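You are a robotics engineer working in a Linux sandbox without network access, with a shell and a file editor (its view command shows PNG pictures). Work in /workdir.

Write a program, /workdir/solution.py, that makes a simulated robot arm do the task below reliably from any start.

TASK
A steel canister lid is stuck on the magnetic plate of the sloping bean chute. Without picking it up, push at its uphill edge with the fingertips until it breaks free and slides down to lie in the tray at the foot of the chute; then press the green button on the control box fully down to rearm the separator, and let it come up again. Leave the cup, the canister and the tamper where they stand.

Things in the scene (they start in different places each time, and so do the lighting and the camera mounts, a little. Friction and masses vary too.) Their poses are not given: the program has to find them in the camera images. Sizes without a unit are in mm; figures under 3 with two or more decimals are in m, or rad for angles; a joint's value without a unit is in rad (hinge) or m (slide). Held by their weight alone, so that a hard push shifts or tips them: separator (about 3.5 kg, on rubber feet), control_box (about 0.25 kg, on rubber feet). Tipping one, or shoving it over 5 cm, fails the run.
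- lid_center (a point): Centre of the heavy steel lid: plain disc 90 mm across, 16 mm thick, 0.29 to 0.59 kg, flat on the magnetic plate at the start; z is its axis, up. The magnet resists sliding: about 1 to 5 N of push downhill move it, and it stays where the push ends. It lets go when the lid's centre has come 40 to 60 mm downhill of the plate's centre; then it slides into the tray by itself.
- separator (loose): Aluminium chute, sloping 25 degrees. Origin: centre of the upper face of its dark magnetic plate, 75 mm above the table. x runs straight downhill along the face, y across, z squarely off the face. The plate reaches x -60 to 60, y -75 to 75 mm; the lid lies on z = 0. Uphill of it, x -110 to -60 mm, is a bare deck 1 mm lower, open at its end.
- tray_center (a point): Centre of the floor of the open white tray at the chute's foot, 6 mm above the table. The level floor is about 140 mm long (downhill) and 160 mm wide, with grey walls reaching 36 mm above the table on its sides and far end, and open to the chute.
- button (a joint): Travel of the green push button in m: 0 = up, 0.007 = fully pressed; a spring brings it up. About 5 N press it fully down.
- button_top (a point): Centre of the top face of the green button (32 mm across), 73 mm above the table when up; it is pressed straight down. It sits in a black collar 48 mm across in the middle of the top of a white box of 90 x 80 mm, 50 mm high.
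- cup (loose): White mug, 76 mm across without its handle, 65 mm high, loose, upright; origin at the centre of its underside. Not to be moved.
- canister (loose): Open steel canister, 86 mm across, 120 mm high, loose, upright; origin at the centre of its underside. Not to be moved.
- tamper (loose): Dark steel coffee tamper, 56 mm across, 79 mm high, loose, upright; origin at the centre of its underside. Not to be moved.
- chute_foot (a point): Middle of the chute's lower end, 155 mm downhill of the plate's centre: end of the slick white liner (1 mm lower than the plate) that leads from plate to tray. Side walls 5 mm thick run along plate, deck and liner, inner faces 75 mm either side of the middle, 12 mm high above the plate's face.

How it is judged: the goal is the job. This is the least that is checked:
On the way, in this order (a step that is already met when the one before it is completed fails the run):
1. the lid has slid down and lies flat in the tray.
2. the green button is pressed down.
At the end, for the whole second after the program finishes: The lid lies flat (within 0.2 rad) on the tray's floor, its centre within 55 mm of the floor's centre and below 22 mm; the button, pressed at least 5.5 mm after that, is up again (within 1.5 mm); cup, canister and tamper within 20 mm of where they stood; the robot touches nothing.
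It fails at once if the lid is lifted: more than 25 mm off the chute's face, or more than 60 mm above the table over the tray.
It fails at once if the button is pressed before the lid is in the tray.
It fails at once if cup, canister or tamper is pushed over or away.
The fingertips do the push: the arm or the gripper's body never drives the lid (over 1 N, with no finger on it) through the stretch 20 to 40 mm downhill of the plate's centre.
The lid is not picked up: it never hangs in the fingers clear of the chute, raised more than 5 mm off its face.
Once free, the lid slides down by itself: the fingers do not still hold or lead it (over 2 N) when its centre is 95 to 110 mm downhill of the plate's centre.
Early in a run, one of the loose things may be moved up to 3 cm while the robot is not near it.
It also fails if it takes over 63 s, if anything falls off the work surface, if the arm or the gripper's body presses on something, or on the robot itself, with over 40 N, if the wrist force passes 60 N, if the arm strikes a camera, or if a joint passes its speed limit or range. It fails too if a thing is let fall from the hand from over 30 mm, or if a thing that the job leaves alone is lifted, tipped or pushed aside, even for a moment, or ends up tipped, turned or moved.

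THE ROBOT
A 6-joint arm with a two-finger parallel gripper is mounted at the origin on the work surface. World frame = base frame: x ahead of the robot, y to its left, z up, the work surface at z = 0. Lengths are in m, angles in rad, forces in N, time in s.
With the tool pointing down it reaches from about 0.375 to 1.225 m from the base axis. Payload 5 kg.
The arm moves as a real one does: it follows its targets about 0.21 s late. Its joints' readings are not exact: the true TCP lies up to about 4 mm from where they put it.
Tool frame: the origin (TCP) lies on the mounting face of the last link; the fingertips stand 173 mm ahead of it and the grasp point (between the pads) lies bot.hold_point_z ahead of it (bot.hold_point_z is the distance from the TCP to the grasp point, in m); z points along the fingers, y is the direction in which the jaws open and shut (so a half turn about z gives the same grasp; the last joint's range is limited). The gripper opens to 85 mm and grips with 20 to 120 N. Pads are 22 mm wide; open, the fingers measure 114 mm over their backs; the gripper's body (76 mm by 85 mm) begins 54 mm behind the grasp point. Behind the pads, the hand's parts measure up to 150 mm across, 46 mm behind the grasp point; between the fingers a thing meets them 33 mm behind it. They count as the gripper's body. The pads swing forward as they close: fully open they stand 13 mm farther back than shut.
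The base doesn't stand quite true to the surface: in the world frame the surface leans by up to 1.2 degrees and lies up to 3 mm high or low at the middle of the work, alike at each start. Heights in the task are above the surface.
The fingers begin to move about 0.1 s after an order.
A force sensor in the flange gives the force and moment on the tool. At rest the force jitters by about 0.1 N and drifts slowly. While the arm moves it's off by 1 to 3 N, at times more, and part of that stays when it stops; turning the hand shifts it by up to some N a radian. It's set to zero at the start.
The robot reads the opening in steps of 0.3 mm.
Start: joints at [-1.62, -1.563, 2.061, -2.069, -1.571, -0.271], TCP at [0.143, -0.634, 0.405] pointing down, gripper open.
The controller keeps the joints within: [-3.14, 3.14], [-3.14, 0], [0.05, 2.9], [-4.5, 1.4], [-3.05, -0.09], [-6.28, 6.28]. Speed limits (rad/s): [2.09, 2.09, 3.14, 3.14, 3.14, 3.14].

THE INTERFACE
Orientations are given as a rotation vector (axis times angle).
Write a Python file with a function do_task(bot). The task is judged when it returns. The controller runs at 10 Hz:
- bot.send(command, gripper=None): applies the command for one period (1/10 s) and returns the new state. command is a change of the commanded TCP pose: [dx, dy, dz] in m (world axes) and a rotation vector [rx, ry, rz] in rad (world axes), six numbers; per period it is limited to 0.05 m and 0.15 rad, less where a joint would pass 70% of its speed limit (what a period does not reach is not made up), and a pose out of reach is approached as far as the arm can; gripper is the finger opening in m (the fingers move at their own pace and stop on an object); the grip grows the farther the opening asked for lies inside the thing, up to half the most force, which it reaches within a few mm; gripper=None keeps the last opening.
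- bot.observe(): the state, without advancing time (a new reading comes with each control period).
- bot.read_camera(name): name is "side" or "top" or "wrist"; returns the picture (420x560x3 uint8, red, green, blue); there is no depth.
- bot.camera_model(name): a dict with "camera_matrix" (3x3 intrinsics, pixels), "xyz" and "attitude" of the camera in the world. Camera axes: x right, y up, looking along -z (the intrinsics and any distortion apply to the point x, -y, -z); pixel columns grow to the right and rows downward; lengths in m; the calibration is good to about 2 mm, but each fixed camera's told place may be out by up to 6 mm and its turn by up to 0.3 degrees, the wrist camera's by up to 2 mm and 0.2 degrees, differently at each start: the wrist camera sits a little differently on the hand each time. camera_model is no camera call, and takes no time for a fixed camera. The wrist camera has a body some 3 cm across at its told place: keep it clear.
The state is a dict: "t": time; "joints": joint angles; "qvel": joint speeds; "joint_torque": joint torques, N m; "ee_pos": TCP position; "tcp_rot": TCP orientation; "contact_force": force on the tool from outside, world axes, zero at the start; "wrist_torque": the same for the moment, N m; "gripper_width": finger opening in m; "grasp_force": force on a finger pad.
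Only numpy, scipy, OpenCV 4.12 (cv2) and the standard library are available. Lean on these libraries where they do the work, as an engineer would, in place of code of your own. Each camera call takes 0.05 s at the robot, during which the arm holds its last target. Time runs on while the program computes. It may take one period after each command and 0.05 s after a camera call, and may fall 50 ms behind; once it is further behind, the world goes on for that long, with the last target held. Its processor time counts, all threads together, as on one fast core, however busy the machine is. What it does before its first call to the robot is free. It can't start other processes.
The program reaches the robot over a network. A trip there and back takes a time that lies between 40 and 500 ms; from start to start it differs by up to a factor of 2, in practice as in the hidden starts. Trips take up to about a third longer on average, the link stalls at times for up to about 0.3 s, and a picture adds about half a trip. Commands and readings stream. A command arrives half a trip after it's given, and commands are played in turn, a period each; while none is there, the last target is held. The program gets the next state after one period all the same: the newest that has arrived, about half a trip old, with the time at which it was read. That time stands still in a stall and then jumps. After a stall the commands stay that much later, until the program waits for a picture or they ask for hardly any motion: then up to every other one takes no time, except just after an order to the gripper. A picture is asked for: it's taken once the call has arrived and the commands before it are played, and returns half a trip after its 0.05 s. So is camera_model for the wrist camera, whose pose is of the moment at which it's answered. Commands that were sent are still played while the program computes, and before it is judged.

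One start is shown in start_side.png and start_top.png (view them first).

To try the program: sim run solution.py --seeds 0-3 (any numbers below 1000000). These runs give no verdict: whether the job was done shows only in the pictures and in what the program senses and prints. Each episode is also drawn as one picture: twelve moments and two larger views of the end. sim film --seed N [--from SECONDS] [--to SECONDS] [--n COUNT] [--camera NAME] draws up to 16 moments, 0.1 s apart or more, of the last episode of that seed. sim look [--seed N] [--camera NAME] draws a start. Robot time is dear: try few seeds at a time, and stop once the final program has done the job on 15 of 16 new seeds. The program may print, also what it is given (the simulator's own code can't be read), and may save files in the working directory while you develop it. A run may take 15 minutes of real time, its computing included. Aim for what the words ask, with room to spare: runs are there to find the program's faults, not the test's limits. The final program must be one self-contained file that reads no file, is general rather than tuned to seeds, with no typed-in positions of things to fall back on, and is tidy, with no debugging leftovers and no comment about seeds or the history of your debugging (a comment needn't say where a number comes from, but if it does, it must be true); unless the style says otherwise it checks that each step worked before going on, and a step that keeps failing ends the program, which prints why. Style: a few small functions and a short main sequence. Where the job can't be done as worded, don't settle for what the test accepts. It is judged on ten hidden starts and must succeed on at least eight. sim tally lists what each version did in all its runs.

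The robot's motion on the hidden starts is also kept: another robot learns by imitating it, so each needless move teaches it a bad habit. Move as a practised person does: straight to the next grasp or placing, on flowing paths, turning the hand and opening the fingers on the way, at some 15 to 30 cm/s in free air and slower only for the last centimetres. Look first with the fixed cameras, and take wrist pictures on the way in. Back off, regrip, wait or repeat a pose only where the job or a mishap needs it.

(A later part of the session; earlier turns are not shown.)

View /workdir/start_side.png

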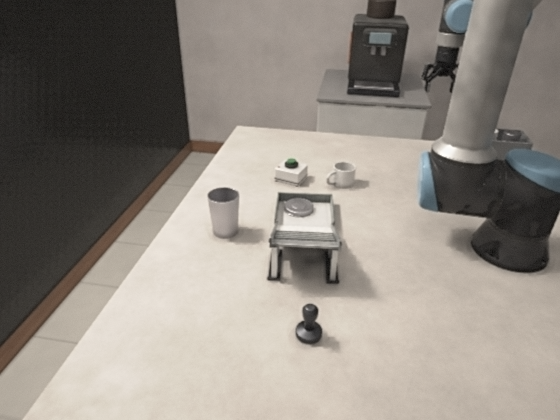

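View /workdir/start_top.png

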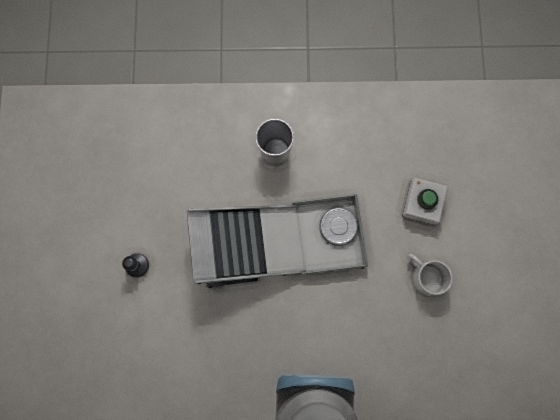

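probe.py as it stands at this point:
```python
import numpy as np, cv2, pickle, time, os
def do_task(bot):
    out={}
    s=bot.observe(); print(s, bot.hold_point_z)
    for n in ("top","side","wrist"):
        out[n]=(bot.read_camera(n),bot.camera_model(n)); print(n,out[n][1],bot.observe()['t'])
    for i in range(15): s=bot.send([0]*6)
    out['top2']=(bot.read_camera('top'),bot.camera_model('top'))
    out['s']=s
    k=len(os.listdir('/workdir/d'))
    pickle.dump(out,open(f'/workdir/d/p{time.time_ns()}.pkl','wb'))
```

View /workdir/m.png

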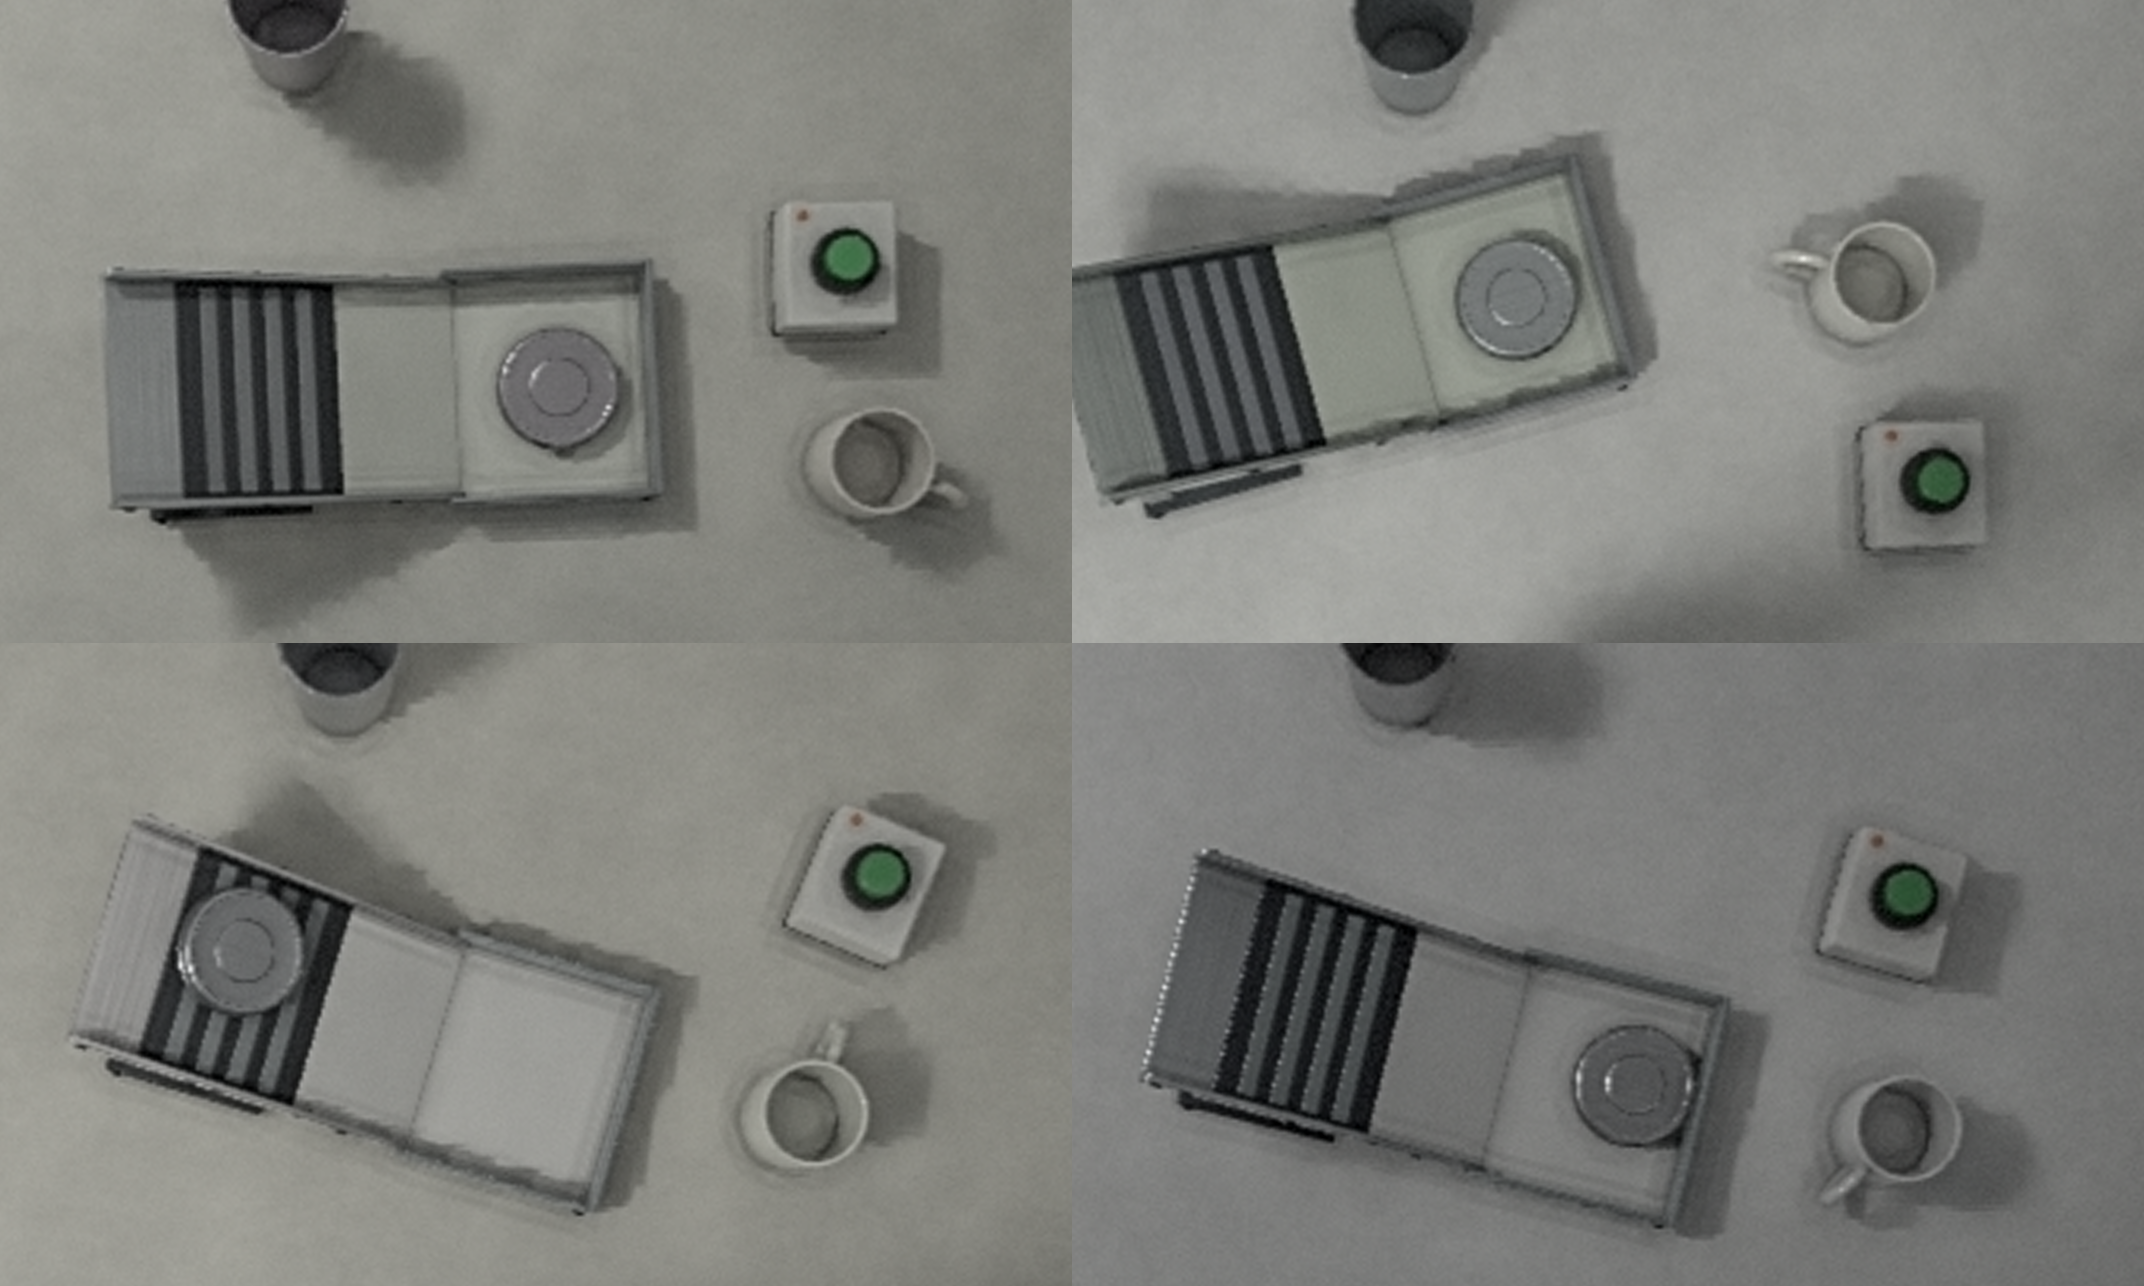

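```bash
cd /workdir; cat > base.py <<'E'
import cv2
import numpy as np
from scipy.interpolate import BPoly
from scipy.ndimage import map_coordinates
from scipy.optimize import least_squares
from scipy.spatial.transform import Rotation, Slerp
SLOPE=np.radians(25); PLATE_HEIGHT=.075; TIP=.173; DT=.1
UP=np.array([0,0,1.])
class Frame:
    def __init__(s,origin,rot): s.origin,s.rot=np.asarray(origin,float),rot
    def world(s,p): return s.origin+np.asarray(p)@s.rot.as_matrix().T
    def local(s,p): return (np.asarray(p)-s.origin)@s.rot.as_matrix()
def chute_frame(origin,yaw): return Frame(origin,Rotation.from_euler('ZY',[yaw,SLOPE]))
class View:
    def __init__(s,image,model):
        s.image=image; s.grey=cv2.cvtColor(image,cv2.COLOR_RGB2GRAY).astype('f4')
        s.K=model['camera_matrix']; s.frame=Frame(model['xyz'],Rotation.from_rotvec(model['attitude'])*Rotation.from_rotvec([np.pi,0,0]))
    def project(s,p):
        q=s.frame.local(p)@s.K.T; return q[...,:2]/q[...,2:]
    def ray(s,uv): return s.frame.rot.apply(np.linalg.solve(s.K,[*uv,1]))
    def at_height(s,uv,z):
        r=s.ray(uv); return s.frame.origin+r*(z-s.frame.origin[2])/r[2]
    def sample(s,p): return cv2.remap(s.grey,s.project(p).astype('f4'),None,cv2.INTER_LINEAR,borderMode=cv2.BORDER_REPLICATE)
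def coarse(v):
    step=.003
    X,Y=np.meshgrid(np.arange(.3,1,step),np.arange(-.5,.5,step),indexing='ij')
    P=np.stack([X,Y,X*0+PLATE_HEIGHT],-1); g=np.log(v.sample(P)+5)
    bp=lambda a:a-cv2.GaussianBlur(a,(0,0),3)
    g=bp(g); n=30; a,b=np.mgrid[-n:n+1,-n:n+1]*step; best=(-1,)
    for yaw in np.radians(np.arange(-180,0,4)):
        x=(a*np.cos(yaw)+b*np.sin(yaw))/np.cos(SLOPE); y=b*np.cos(yaw)-a*np.sin(yaw)
        t=np.ones_like(x,'f4'); t[(abs(x)<.06)&(abs(y)<.075)]=0; t[(abs(abs(abs(x)-.024)-.012)<.0055)&(abs(y)<.07)]=.6
        r=cv2.matchTemplate(g,bp(cv2.GaussianBlur(t,(0,0),.7)),cv2.TM_CCOEFF_NORMED); _,s,_,l=cv2.minMaxLoc(r)
        if s>best[0]: best=(s,P[l[1]+n,l[0]+n],yaw)
    return best
def green(v):
    r,g,b=np.moveaxis(v.image.astype('f4'),-1,0)
    m=((g-np.maximum(r,b))/(g+10)>.2).astype('u1')
    n,l,st,c=cv2.connectedComponentsWithStats(m); k=1+np.argmax(st[1:,4]); return v.at_height(c[k],.073)
class Arm:
    def __init__(s,bot):
        s.bot=bot; s.state=bot.observe(); s.rot=Rotation.from_rotvec(s.state['tcp_rot']); s.tip=s.state['ee_pos']+s.rot.apply([0,0,TIP]); s.log=[]
    def step(s,tip,rot=None,gripper=None):
        rot=s.rot if rot is None else rot
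        d=tip-s.tip-rot.apply([0,0,TIP])+s.rot.apply([0,0,TIP])
        s.state=s.bot.send([*d,*(rot*s.rot.inv()).as_rotvec()],gripper); s.tip,s.rot=np.array(tip),rot
        s.log.append((s.tip,s.state))
    def move(s,tip,rot,T,gripper=None):
        a=s.tip; sl=Slerp([0,1],Rotation.concatenate([s.rot,rot]))
        for u in np.linspace(0,1,int(T/DT)+1)[1:]:
            u=u*u*(3-2*u); s.step(a+(tip-a)*u,sl(u),gripper)
E
cat base.py > probe.py; cat >> probe.py <<'E'
import pickle,time
def do_task(bot):
    out={}; arm=Arm(bot)
    def shot(k,n):
        im=bot.read_camera(n); st=bot.observe(); out[k]=(im,bot.camera_model(n),st); return View(*out[k][:2])
    v=shot('top','top'); s,p,yaw=coarse(v); b=green(v); c=chute_frame(p,yaw); print(s,p,yaw,b)
    flip=Rotation.from_rotvec([np.pi,0,0])
    arm.move(c.world([-.03,0,.12]),c.rot*flip,4.5,.025)
    shot('w0','wrist'); shot('w1','wrist'); shot('top1','top')
    down=Rotation.from_euler('Z',yaw)*flip
    arm.move(b+UP*.1-down.apply([.03,0,0]),down,3,0)
    shot('b0','wrist'); shot('b1','wrist'); shot('top2','top'); shot('side2','side')
    out['log']=arm.log
    pickle.dump(out,open(f'/workdir/d/q{v.frame.origin[0]:.5f}.pkl','wb'))
    print(v.frame.origin[0])
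E
for s in 0 12 29 35; do sim run probe.py --seeds $s; done
python3 -c "
import cv2,numpy as np,pickle,glob
R=[]
for f in sorted(glob.glob('d/q*')):
    o=pickle.load(open(f,'rb')); print(f);R.append(np.hstack([o[k][0] for k in ('w1','b1','top2','side2')]))
cv2.imwrite('m.png',np.vstack(R)[...,::-1])
"
```

View /workdir/m.png

```text
seed 0: ran (11.03 s, 0.05 s of it while the program computed)
  peaks (forces smoothed over 0.04 s; joint_speed as a share of its limit): {'wrist_N': 0.36, 'joint_speed': 0.24}
  printed:
    0.524071991443634 [0.564 0.127 0.075] -1.8849555921538759 [ 0.63877837 -0.31648244  0.073     ]
    0.39569441007092476
seed 0 drawn, picture: /workdir/pics/film_5_0.png
1 run
seed 12: ran (10.94 s, 0.05 s of it while the program computed)
  peaks (forces smoothed over 0.04 s; joint_speed as a share of its limit): {'wrist_N': 1.57, 'joint_speed': 0.25}
  printed:
    0.3452630937099457 [0.465 0.052 0.075] -0.20943951023931956 [ 0.48417829 -0.26939441  0.073     ]
    0.3978755601088875
seed 12 drawn, picture: /workdir/pics/film_6_12.png
1 run
seed 29: ran (10.84 s, 0.05 s of it while the program computed)
  peaks (forces smoothed over 0.04 s; joint_speed as a share of its limit): {'wrist_N': 0.33, 'joint_speed': 0.25}
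  printed:
    0.5968838930130005 [0.525 0.148 0.075] -1.7453292519943295 [ 0.44234369 -0.30668382  0.073     ]
    0.4141564505607598
seed 29 drawn, picture: /workdir/pics/film_7_29.png
1 run
seed 35: ran (11.26 s, 0.05 s of it while the program computed)
  peaks (forces smoothed over 0.04 s; joint_speed as a share of its limit): {'wrist_N': 0.97, 'joint_speed': 0.25}
  printed:
    0.6214697957038879 [0.543 0.145 0.075] -1.3264502315156905 [ 0.64075708 -0.30187722  0.073     ]
    0.40513752563636296
seed 35 drawn, picture: /workdir/pics/film_8_35.png
1 run
d/q0.39569.pkl
d/q0.39788.pkl
d/q0.40514.pkl
d/q0.41416.pkl
```

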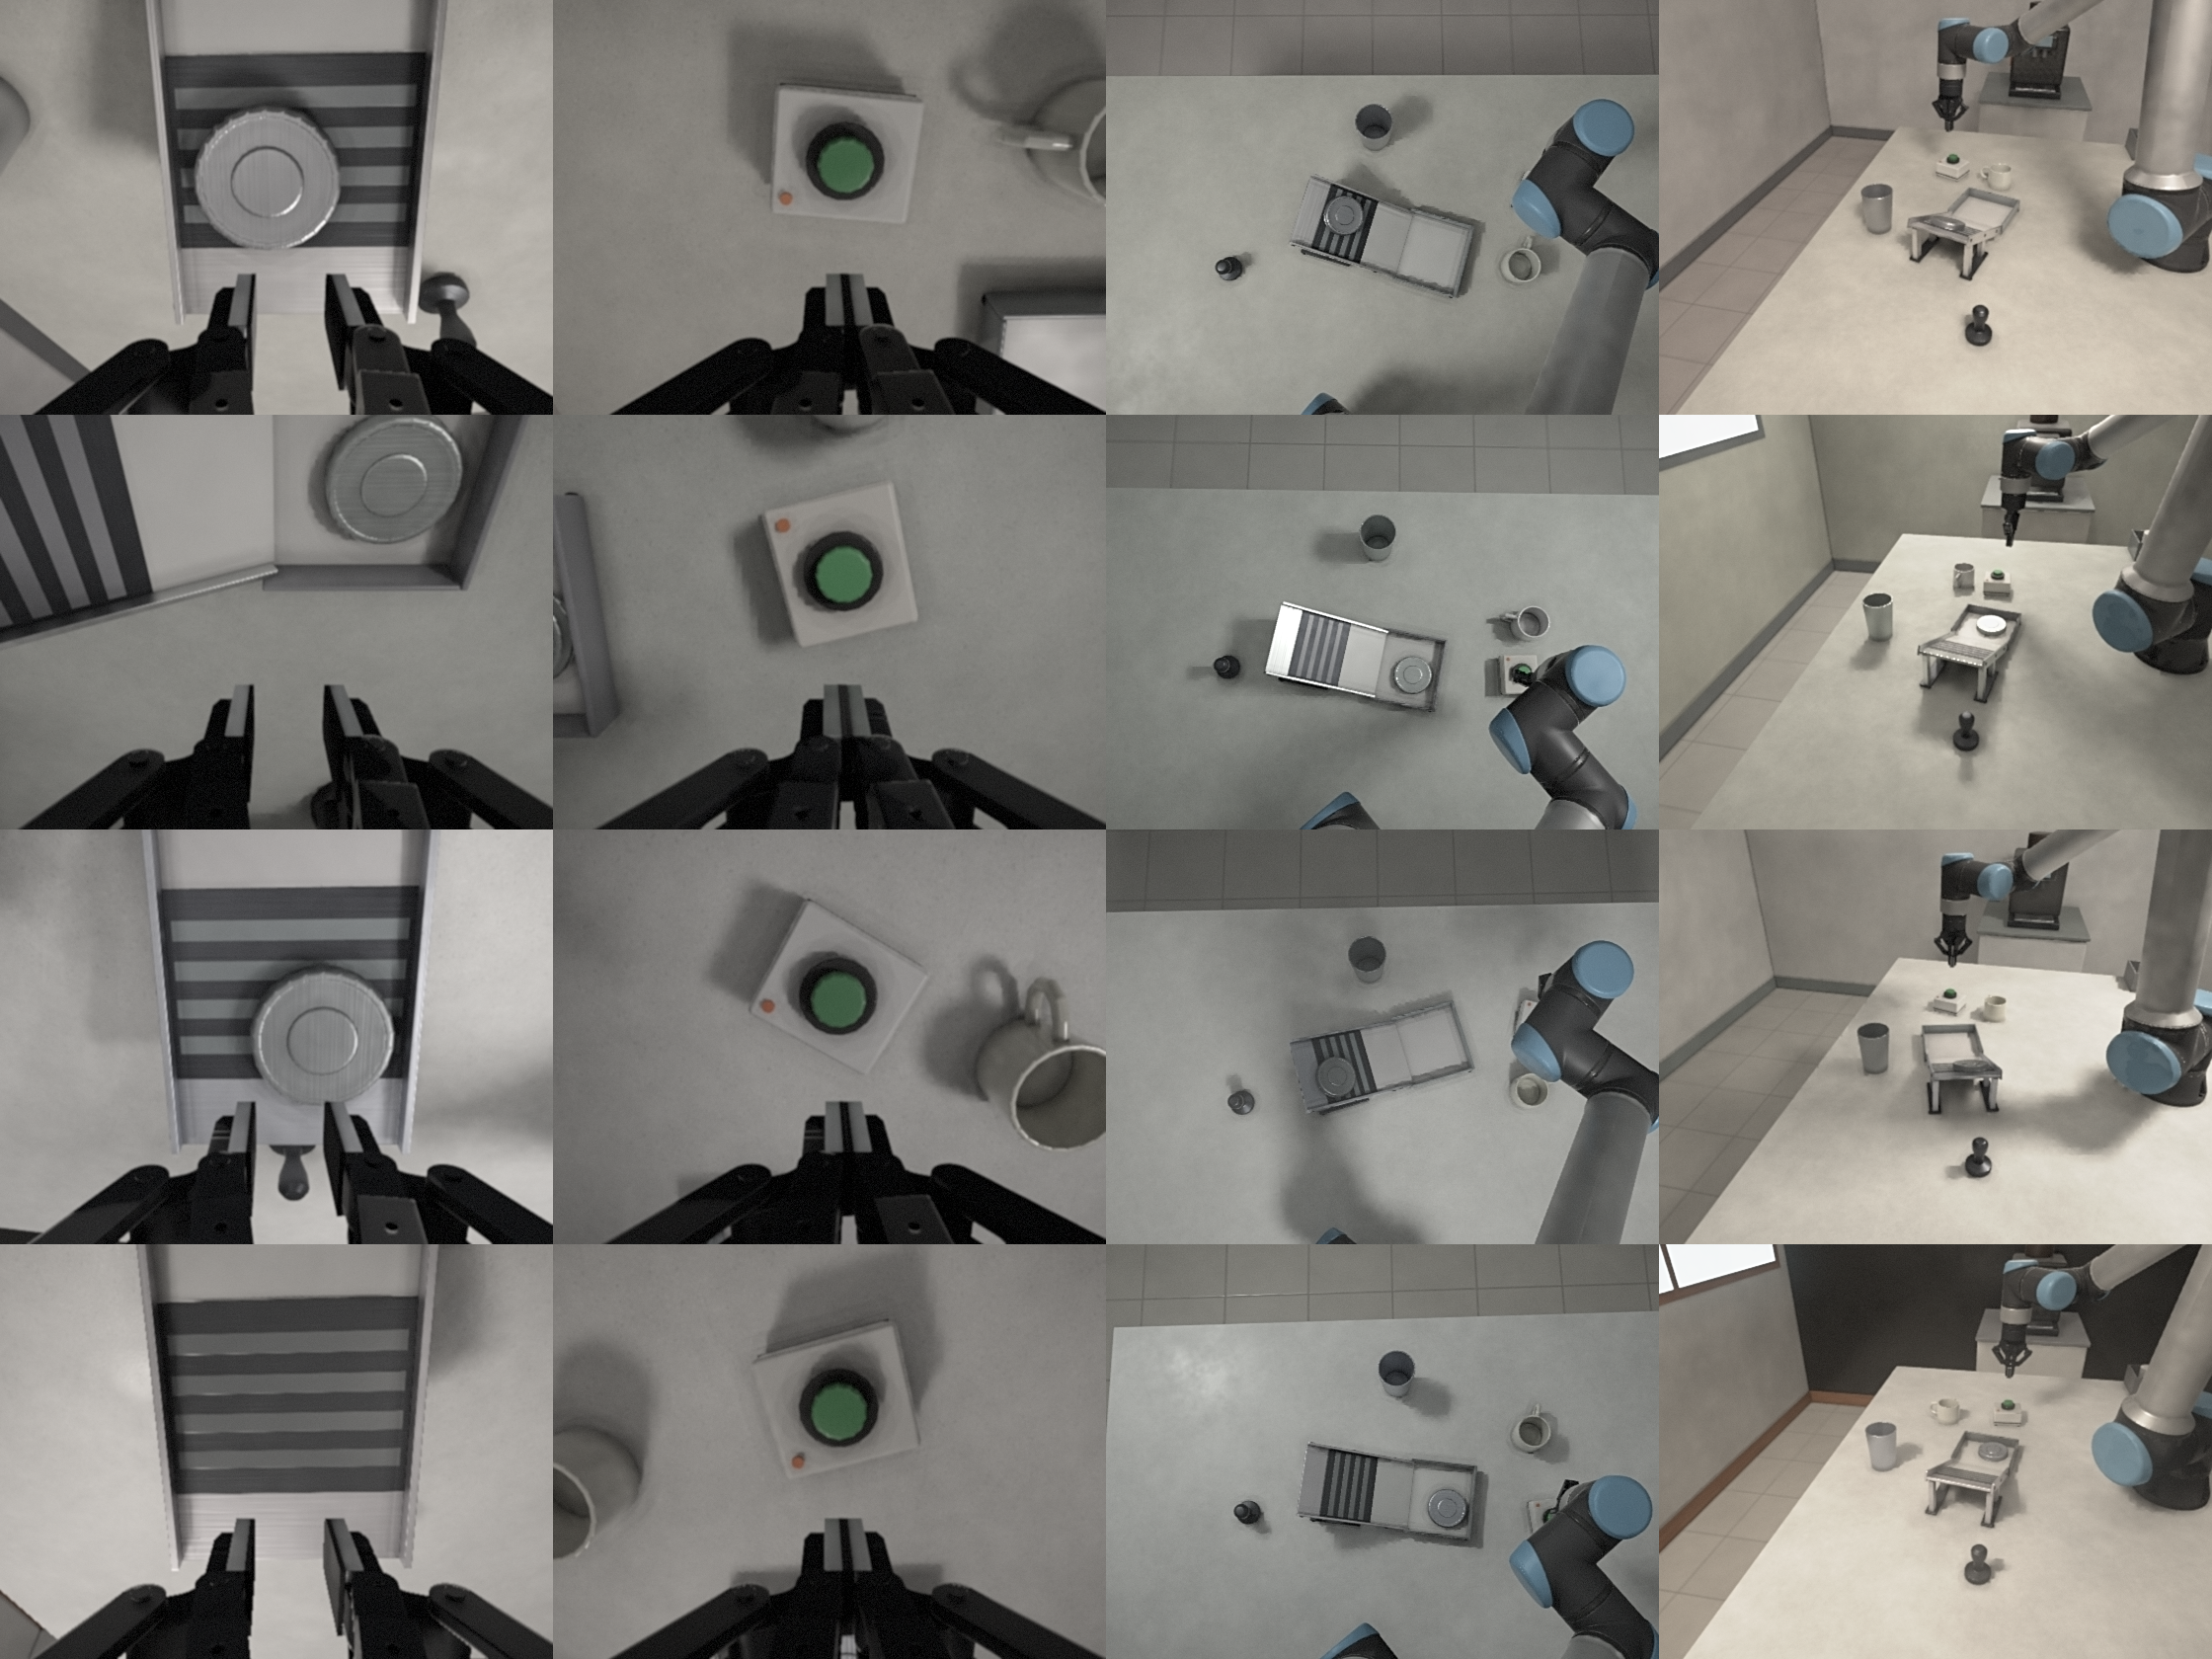

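```bash
cd /workdir; cat > head.py <<'E'
"""Push the lid off the separator's magnet into the tray, then press the green button."""
import cv2
import numpy as np
from scipy.ndimage import map_coordinates, uniform_filter1d
from scipy.optimize import least_squares
from scipy.spatial.transform import Rotation

# The things (m, rad).
SLOPE = np.radians(25)
PLATE_HEIGHT, PLATE_HALF_LENGTH = 0.075, 0.060
STRIPES, STRIPE_HALF_WIDTH, STRIPE_HALF_LENGTH = (-0.036, -0.012, 0.012, 0.036), 0.006, 0.070
FOOT = 0.155
TRAY_HEIGHT, TRAY_HALF_LENGTH, TRAY_HALF_WIDTH = 0.006, 0.070, 0.080
LID_RADIUS, LID_RING_RADIUS, LID_THICKNESS = 0.045, 0.020, 0.016
BUTTON_HEIGHT, BUTTON_RADIUS, BUTTON_TRAVEL = 0.073, 0.016, 0.007

# The robot.
PERIOD = 0.1
FINGERTIP = np.array([0, 0, 0.173])
PAD_HALF_WIDTH = 0.011
UP = np.array([0, 0, 1.0])
HALF_TURN = Rotation.from_rotvec([np.pi, 0, 0])


class Failure(Exception):
    """A step did not work; the message says why."""


class Frame:
    """A pose in the world."""

    def __init__(self, origin, rot=Rotation.identity()):
        self.origin, self.rot = np.asarray(origin, float), rot

    def world(self, points):
        return self.origin + np.asarray(points) @ self.rot.as_matrix().T

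    def local(self, points):
        return (np.asarray(points) - self.origin) @ self.rot.as_matrix()


def chute_frame(origin, yaw):
    return Frame(origin, Rotation.from_euler("ZY", [yaw, SLOPE]))


def heading(rot):
    """Yaw of a frame's x axis."""
    x, y, _ = rot.apply([1, 0, 0])
    return np.arctan2(y, x)


def tray_frame(chute):
    """Centre of the tray's floor, x pointing away from the chute."""
    base = Frame(chute.origin, chute.rot * Rotation.from_euler("Y", -SLOPE))
    centre = [FOOT * np.cos(SLOPE) + TRAY_HALF_LENGTH, 0, TRAY_HEIGHT - PLATE_HEIGHT]
    return Frame(base.world(centre), base.rot)


# ---------------------------------------------------------------- seeing

class View:
    """A picture with the pose of the camera that took it."""

    def __init__(self, image, model):
        self.image = image.astype(np.float32)
        self.grey = cv2.cvtColor(self.image, cv2.COLOR_RGB2GRAY)
        self.matrix = model["camera_matrix"]
        self.camera = Frame(model["xyz"], Rotation.from_rotvec(model["attitude"]) * HALF_TURN)

    def project(self, points):
        rays = self.camera.local(points) @ self.matrix.T
        return rays[..., :2] / rays[..., 2:]

    def at_height(self, pixels, height):
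        """World points at the given height that appear at these pixels."""
        rays = np.insert(pixels, 2, 1, axis=-1) @ np.linalg.inv(self.matrix).T
        rays = self.camera.rot.apply(rays)
        return self.camera.origin + rays * (height - self.camera.origin[2]) / rays[..., 2:]

    def edge_map(self, points):
        """Brightness gradient over a grid of world points; clear edges have length 1."""
        patch = cv2.remap(self.grey, self.project(points).astype(np.float32), None,
                          cv2.INTER_LINEAR, borderMode=cv2.BORDER_REPLICATE)
        gradient = np.dstack(np.gradient(cv2.GaussianBlur(np.log(patch + 10), (0, 0), 0.7)))
        return gradient / np.hypot(np.linalg.norm(gradient, axis=2, keepdims=True), 0.025)


def grid(low, high, step, z):
    x, y = np.mgrid[low[0]:high[0]:step, low[1]:high[1]:step]
    return np.dstack([x, y, np.full_like(x, z)])


def best_match(field, cells, vectors):
    """Slide vectors set at the given cell offsets over a vector field: (score, best cell)."""
    cells = np.rint(cells).astype(int)
    reach = np.abs(cells).max()
    kernel = np.zeros((2 * reach + 1, 2 * reach + 1, 2), np.float32)
    np.add.at(kernel, tuple((cells + reach).T), vectors / len(vectors))
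    _, score, _, (col, row) = cv2.minMaxLoc(cv2.matchTemplate(field, kernel, cv2.TM_CCORR))
    return score, (row + reach, col + reach)


def plate_edges():
    """Points on the edges of the striped plate, and their directions from dark to light."""
    rows = []
    for side in (-1, 1):
        for y in np.linspace(-0.066, 0.066, 23):
            rows.append([side * PLATE_HALF_LENGTH, y, 0, side, 0, 0])
            rows += [[x + side * STRIPE_HALF_WIDTH, y, 0, -side, 0, 0] for x in STRIPES]
        rows += [[x + dx, side * STRIPE_HALF_LENGTH, 0, 0, -side, 0]
                 for x in STRIPES for dx in np.linspace(-0.003, 0.003, 5)]
    return np.hsplit(np.array(rows), 2)


def circle(count):
    angles = np.linspace(0, 2 * np.pi, count, endpoint=False)
    return np.column_stack([np.cos(angles), np.sin(angles), np.zeros(count)])


def fit_edges(view, frame, points, normals, reaches):
    """Refine a pose so that its dark-to-light edges lie on those in the picture.

    Each pass searches one of `reaches` (m) to either side of the edges. Returns the pose
    and the share of the points that found an edge where the pose puts it.
    """
    leeway = np.array([0.05, 0.05, 0.01, 0.01, 0.01, 0.3])

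    def moved(change):
        return Frame(frame.origin + change[:3], Rotation.from_rotvec(change[3:]) * frame.rot)

    change = np.zeros(6)
    for reach in reaches:
        offsets = np.linspace(-reach, reach, 41)[:, None, None]
        lines = view.project(moved(change).world(points + offsets * normals))
        profiles = map_coordinates(view.grey, [lines[..., 1], lines[..., 0]], order=3, mode="nearest")
        rise = np.gradient(profiles, axis=0)
        weight = np.maximum(rise - 0.5 * rise.max(axis=0), 0) + 1e-9
        found = np.einsum("ij,ijk->jk", weight / weight.sum(axis=0), lines)
        across = lines[-1] - lines[0]
        across /= np.linalg.norm(across, axis=1, keepdims=True)
        clear = profiles[-1] - profiles[0] > 4

        def misses(change):
            return np.sum((view.project(moved(change).world(points)) - found) * across, axis=1)

        change = least_squares(lambda c: np.append(misses(c)[clear], 0.5 * c / leeway), change,
                               loss="soft_l1", f_scale=0.3, x_scale=leeway, max_nfev=12).x
    return moved(change), np.mean(clear & (np.abs(misses(change)) < 1))


def match_plate(view, centre, span, yaws):
    """Rough place and yaw of the striped plate within `span` of `centre`."""
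    step = 0.003
    ground = grid(centre[:2] - span, centre[:2] + span, step, centre[2])
    field = view.edge_map(ground)
    points, normals = plate_edges()
    matches = []
    for yaw in yaws:
        pose = chute_frame(centre, yaw)
        seen = view.at_height(view.project(pose.world(points)), centre[2])
        score, cell = best_match(field, (seen - centre)[:, :2] / step, pose.rot.apply(normals)[:, :2])
        matches.append((score, ground[cell], yaw))
    return max(matches, key=lambda match: match[0])[1:]


def tray_evidence(view, chute):
    """How clearly the tray's side walls show where this pose of the chute puts them."""
    area = grid((-TRAY_HALF_LENGTH, -0.1), (TRAY_HALF_LENGTH, 0.1), 0.002, 0.02)
    lines = np.abs(view.edge_map(tray_frame(chute).world(area))[..., 1].mean(axis=0))
    return lines[:20].max() + lines[-20:].max()


def fit_chute(view, rough):
    chute, share = fit_edges(view, rough, *plate_edges(), reaches=(0.005, 0.004, 0.003))
    if share < 0.3:
        raise Failure("the magnetic plate cannot be made out")
    return chute


def find_chute(view):
    """Pose of the separator, searched for over the table in front of the robot."""
    origin, yaw = match_plate(view, np.array([0.6, 0, PLATE_HEIGHT]), np.array([0.33, 0.45]),
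                              np.radians(np.arange(0, 180, 4)))
    # The plate looks the same from both ends; the tray tells which way is downhill.
    ends = chute_frame(origin, yaw), chute_frame(origin, yaw - np.pi)
    return fit_chute(view, max(ends, key=lambda end: tray_evidence(view, end)))


def refind_chute(view, chute):
    """Pose of the separator from close by; it may have been moved since it was last seen."""
    yaws = heading(chute.rot) + np.radians(np.arange(-12, 13, 2))
    return fit_chute(view, chute_frame(*match_plate(view, chute.origin, 0.14, yaws)))


def match_lid(view, floor, low, high):
    """Best fit of the lid's rim and ring with its centre between low and high on a floor."""
    step, margin = 0.001, LID_RADIUS + 0.001
    area = grid(np.subtract(low, margin), np.add(high, margin), step, LID_THICKNESS)
    edges = view.edge_map(floor.world(area))
    spokes = circle(90)[:, :2]

    def unsigned(v):
        return np.stack([v[..., 0] ** 2 - v[..., 1] ** 2, 2 * v[..., 0] * v[..., 1]], axis=-1)

    radii = (LID_RADIUS, LID_RADIUS - 0.002, LID_RING_RADIUS + 0.001, LID_RING_RADIUS - 0.001)
    score, cell = best_match(unsigned(edges), np.vstack([spokes * r / step for r in radii]),
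                             np.tile(unsigned(spokes), (len(radii), 1)))
    return score, area[cell][:2]


def find_button(view):
    """Centre of the green button's top, taken to be at its nominal height."""
    red, green, blue = cv2.split(view.image)
    mask = green - np.maximum(red, blue) > 0.2 * (green + 20)
    count, _, stats, centres = cv2.connectedComponentsWithStats(mask.astype(np.uint8))
    for blob in sorted(range(1, count), key=lambda i: -stats[i, cv2.CC_STAT_AREA]):
        top = view.at_height(centres[blob], BUTTON_HEIGHT)
        radius = BUTTON_RADIUS * view.matrix[0, 0] / view.camera.local(top)[2]
        if 0.5 < stats[blob, cv2.CC_STAT_AREA] / (np.pi * radius ** 2) < 1.7:
            return top
    raise Failure("the green button cannot be seen")
E
cat > t1.py <<'E'
from head import *
import pickle,glob,time
np.set_printoptions(precision=4,suppress=True)
R=[];B=[]
for f in sorted(glob.glob('d/q*')):
    o=pickle.load(open(f,'rb')); v=View(*o['top'][:2]); t=time.time(); c=find_chute(v); print(f,time.time()-t,c.origin,c.rot.as_euler('ZYX',degrees=True))
    print(' lid',match_lid(v,c,(-.03,-.035),(.16,.035)),match_lid(v,tray_frame(c),(-.06,-.04),(.035,.04)))
    for k in ('b0','b1'): print(' btn',find_button(View(*o[k][:2])),find_button(v))
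    w=View(*o['b1'][:2]); b=Frame(find_button(w)); B.append(cv2.remap(w.image,w.project(b.world(grid((-.05,-.05),(.05,.05),.0002,0))).astype('f4'),None,cv2.INTER_CUBIC))
    if '39788' in f: continue
    for k in ('w0','w1'):
        w=View(*o[k][:2]); t=time.time(); d=refind_chute(w,c); print(' ',k,time.time()-t,d.origin,d.rot.as_euler('ZYX',degrees=True),fit_edges(w,d,*plate_edges(),[.003])[1],match_lid(w,d,(-.03,-.035),(.06,.035)))
    p=cv2.remap(w.grey,w.project(d.world(grid((-.08,-.09),(.08,.09),.00025,0))).astype('f4'),None,cv2.INTER_CUBIC); R.append(p)
    if '41416' in f:
        from scipy.signal import find_peaks
        g=abs(np.gradient(p[:,200:520].mean(1))); print(find_peaks(g,height=1.5)[0]*.25-80)
        g=abs(np.gradient(np.mean([p[int((x+.08)/.00025)-12:int((x+.08)/.00025)+12].mean(0) for x in STRIPES],0))); print(find_peaks(g,height=1.5)[0]*.25-90)
A=cv2.cvtColor(np.hstack(R),cv2.COLOR_GRAY2BGR);B=np.hstack(B)[...,::-1]
cv2.imwrite('m.png',np.vstack([A[:,:2000],B[:,:2000]]).clip(0,255).astype('u1'))
E
python3 t1.py
```

View /workdir/m.png

```text
d/q0.39569.pkl 0.2131490707397461 [0.5527 0.1298 0.0842] [-106.8591   24.9429   -0.1815]
 lid (0.5356341004371643, array([-0.015,  0.026])) (0.13206258416175842, array([ 0.034, -0.038]))
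 btn [ 0.6349 -0.3178  0.073 ] [ 0.6397 -0.3173  0.073 ]
 btn [ 0.6342 -0.3136  0.073 ] [ 0.6397 -0.3173  0.073 ]
  w0 0.04093337059020996 [0.5635 0.1336 0.0762] [-107.3068   23.4583   -0.8974] 0.5666666666666667 (0.6305425763130188, array([-0.012,  0.012]))
  w1 0.04171586036682129 [0.5592 0.1306 0.0734] [-107.4582   25.4901   -0.1594] 0.5407407407407407 (0.676123857498169, array([-0.013,  0.014]))
d/q0.39788.pkl 0.1959517002105713 [0.5277 0.1925 0.0663] [-101.2455   24.1043   -0.0731]
 lid (0.697602391242981, array([ 0.035, -0.002])) (0.17763692140579224, array([ 0.028, -0.039]))
 btn [ 0.4844 -0.2772  0.073 ] [ 0.484  -0.2694  0.073 ]
 btn [ 0.4843 -0.2732  0.073 ] [ 0.484  -0.2694  0.073 ]
d/q0.40514.pkl 0.19358444213867188 [0.5296 0.1401 0.0815] [-74.4815  24.6299   0.1354]
 lid (0.5137631893157959, array([-0.031, -0.01 ])) (0.13637371361255646, array([ 0.02 , -0.029]))
Traceback (most recent call last):
  File "/workdir/t1.py", line 8, in <module>
    for k in ('b0','b1'): print(' btn',find_button(View(*o[k][:2])),find_button(v))
                                                                    ~~~~~~~~~~~^^^
  File "/workdir/head.py", line 221, in find_button
    raise Failure("the green button cannot be seen")
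head.Failure: the green button cannot be seen
```

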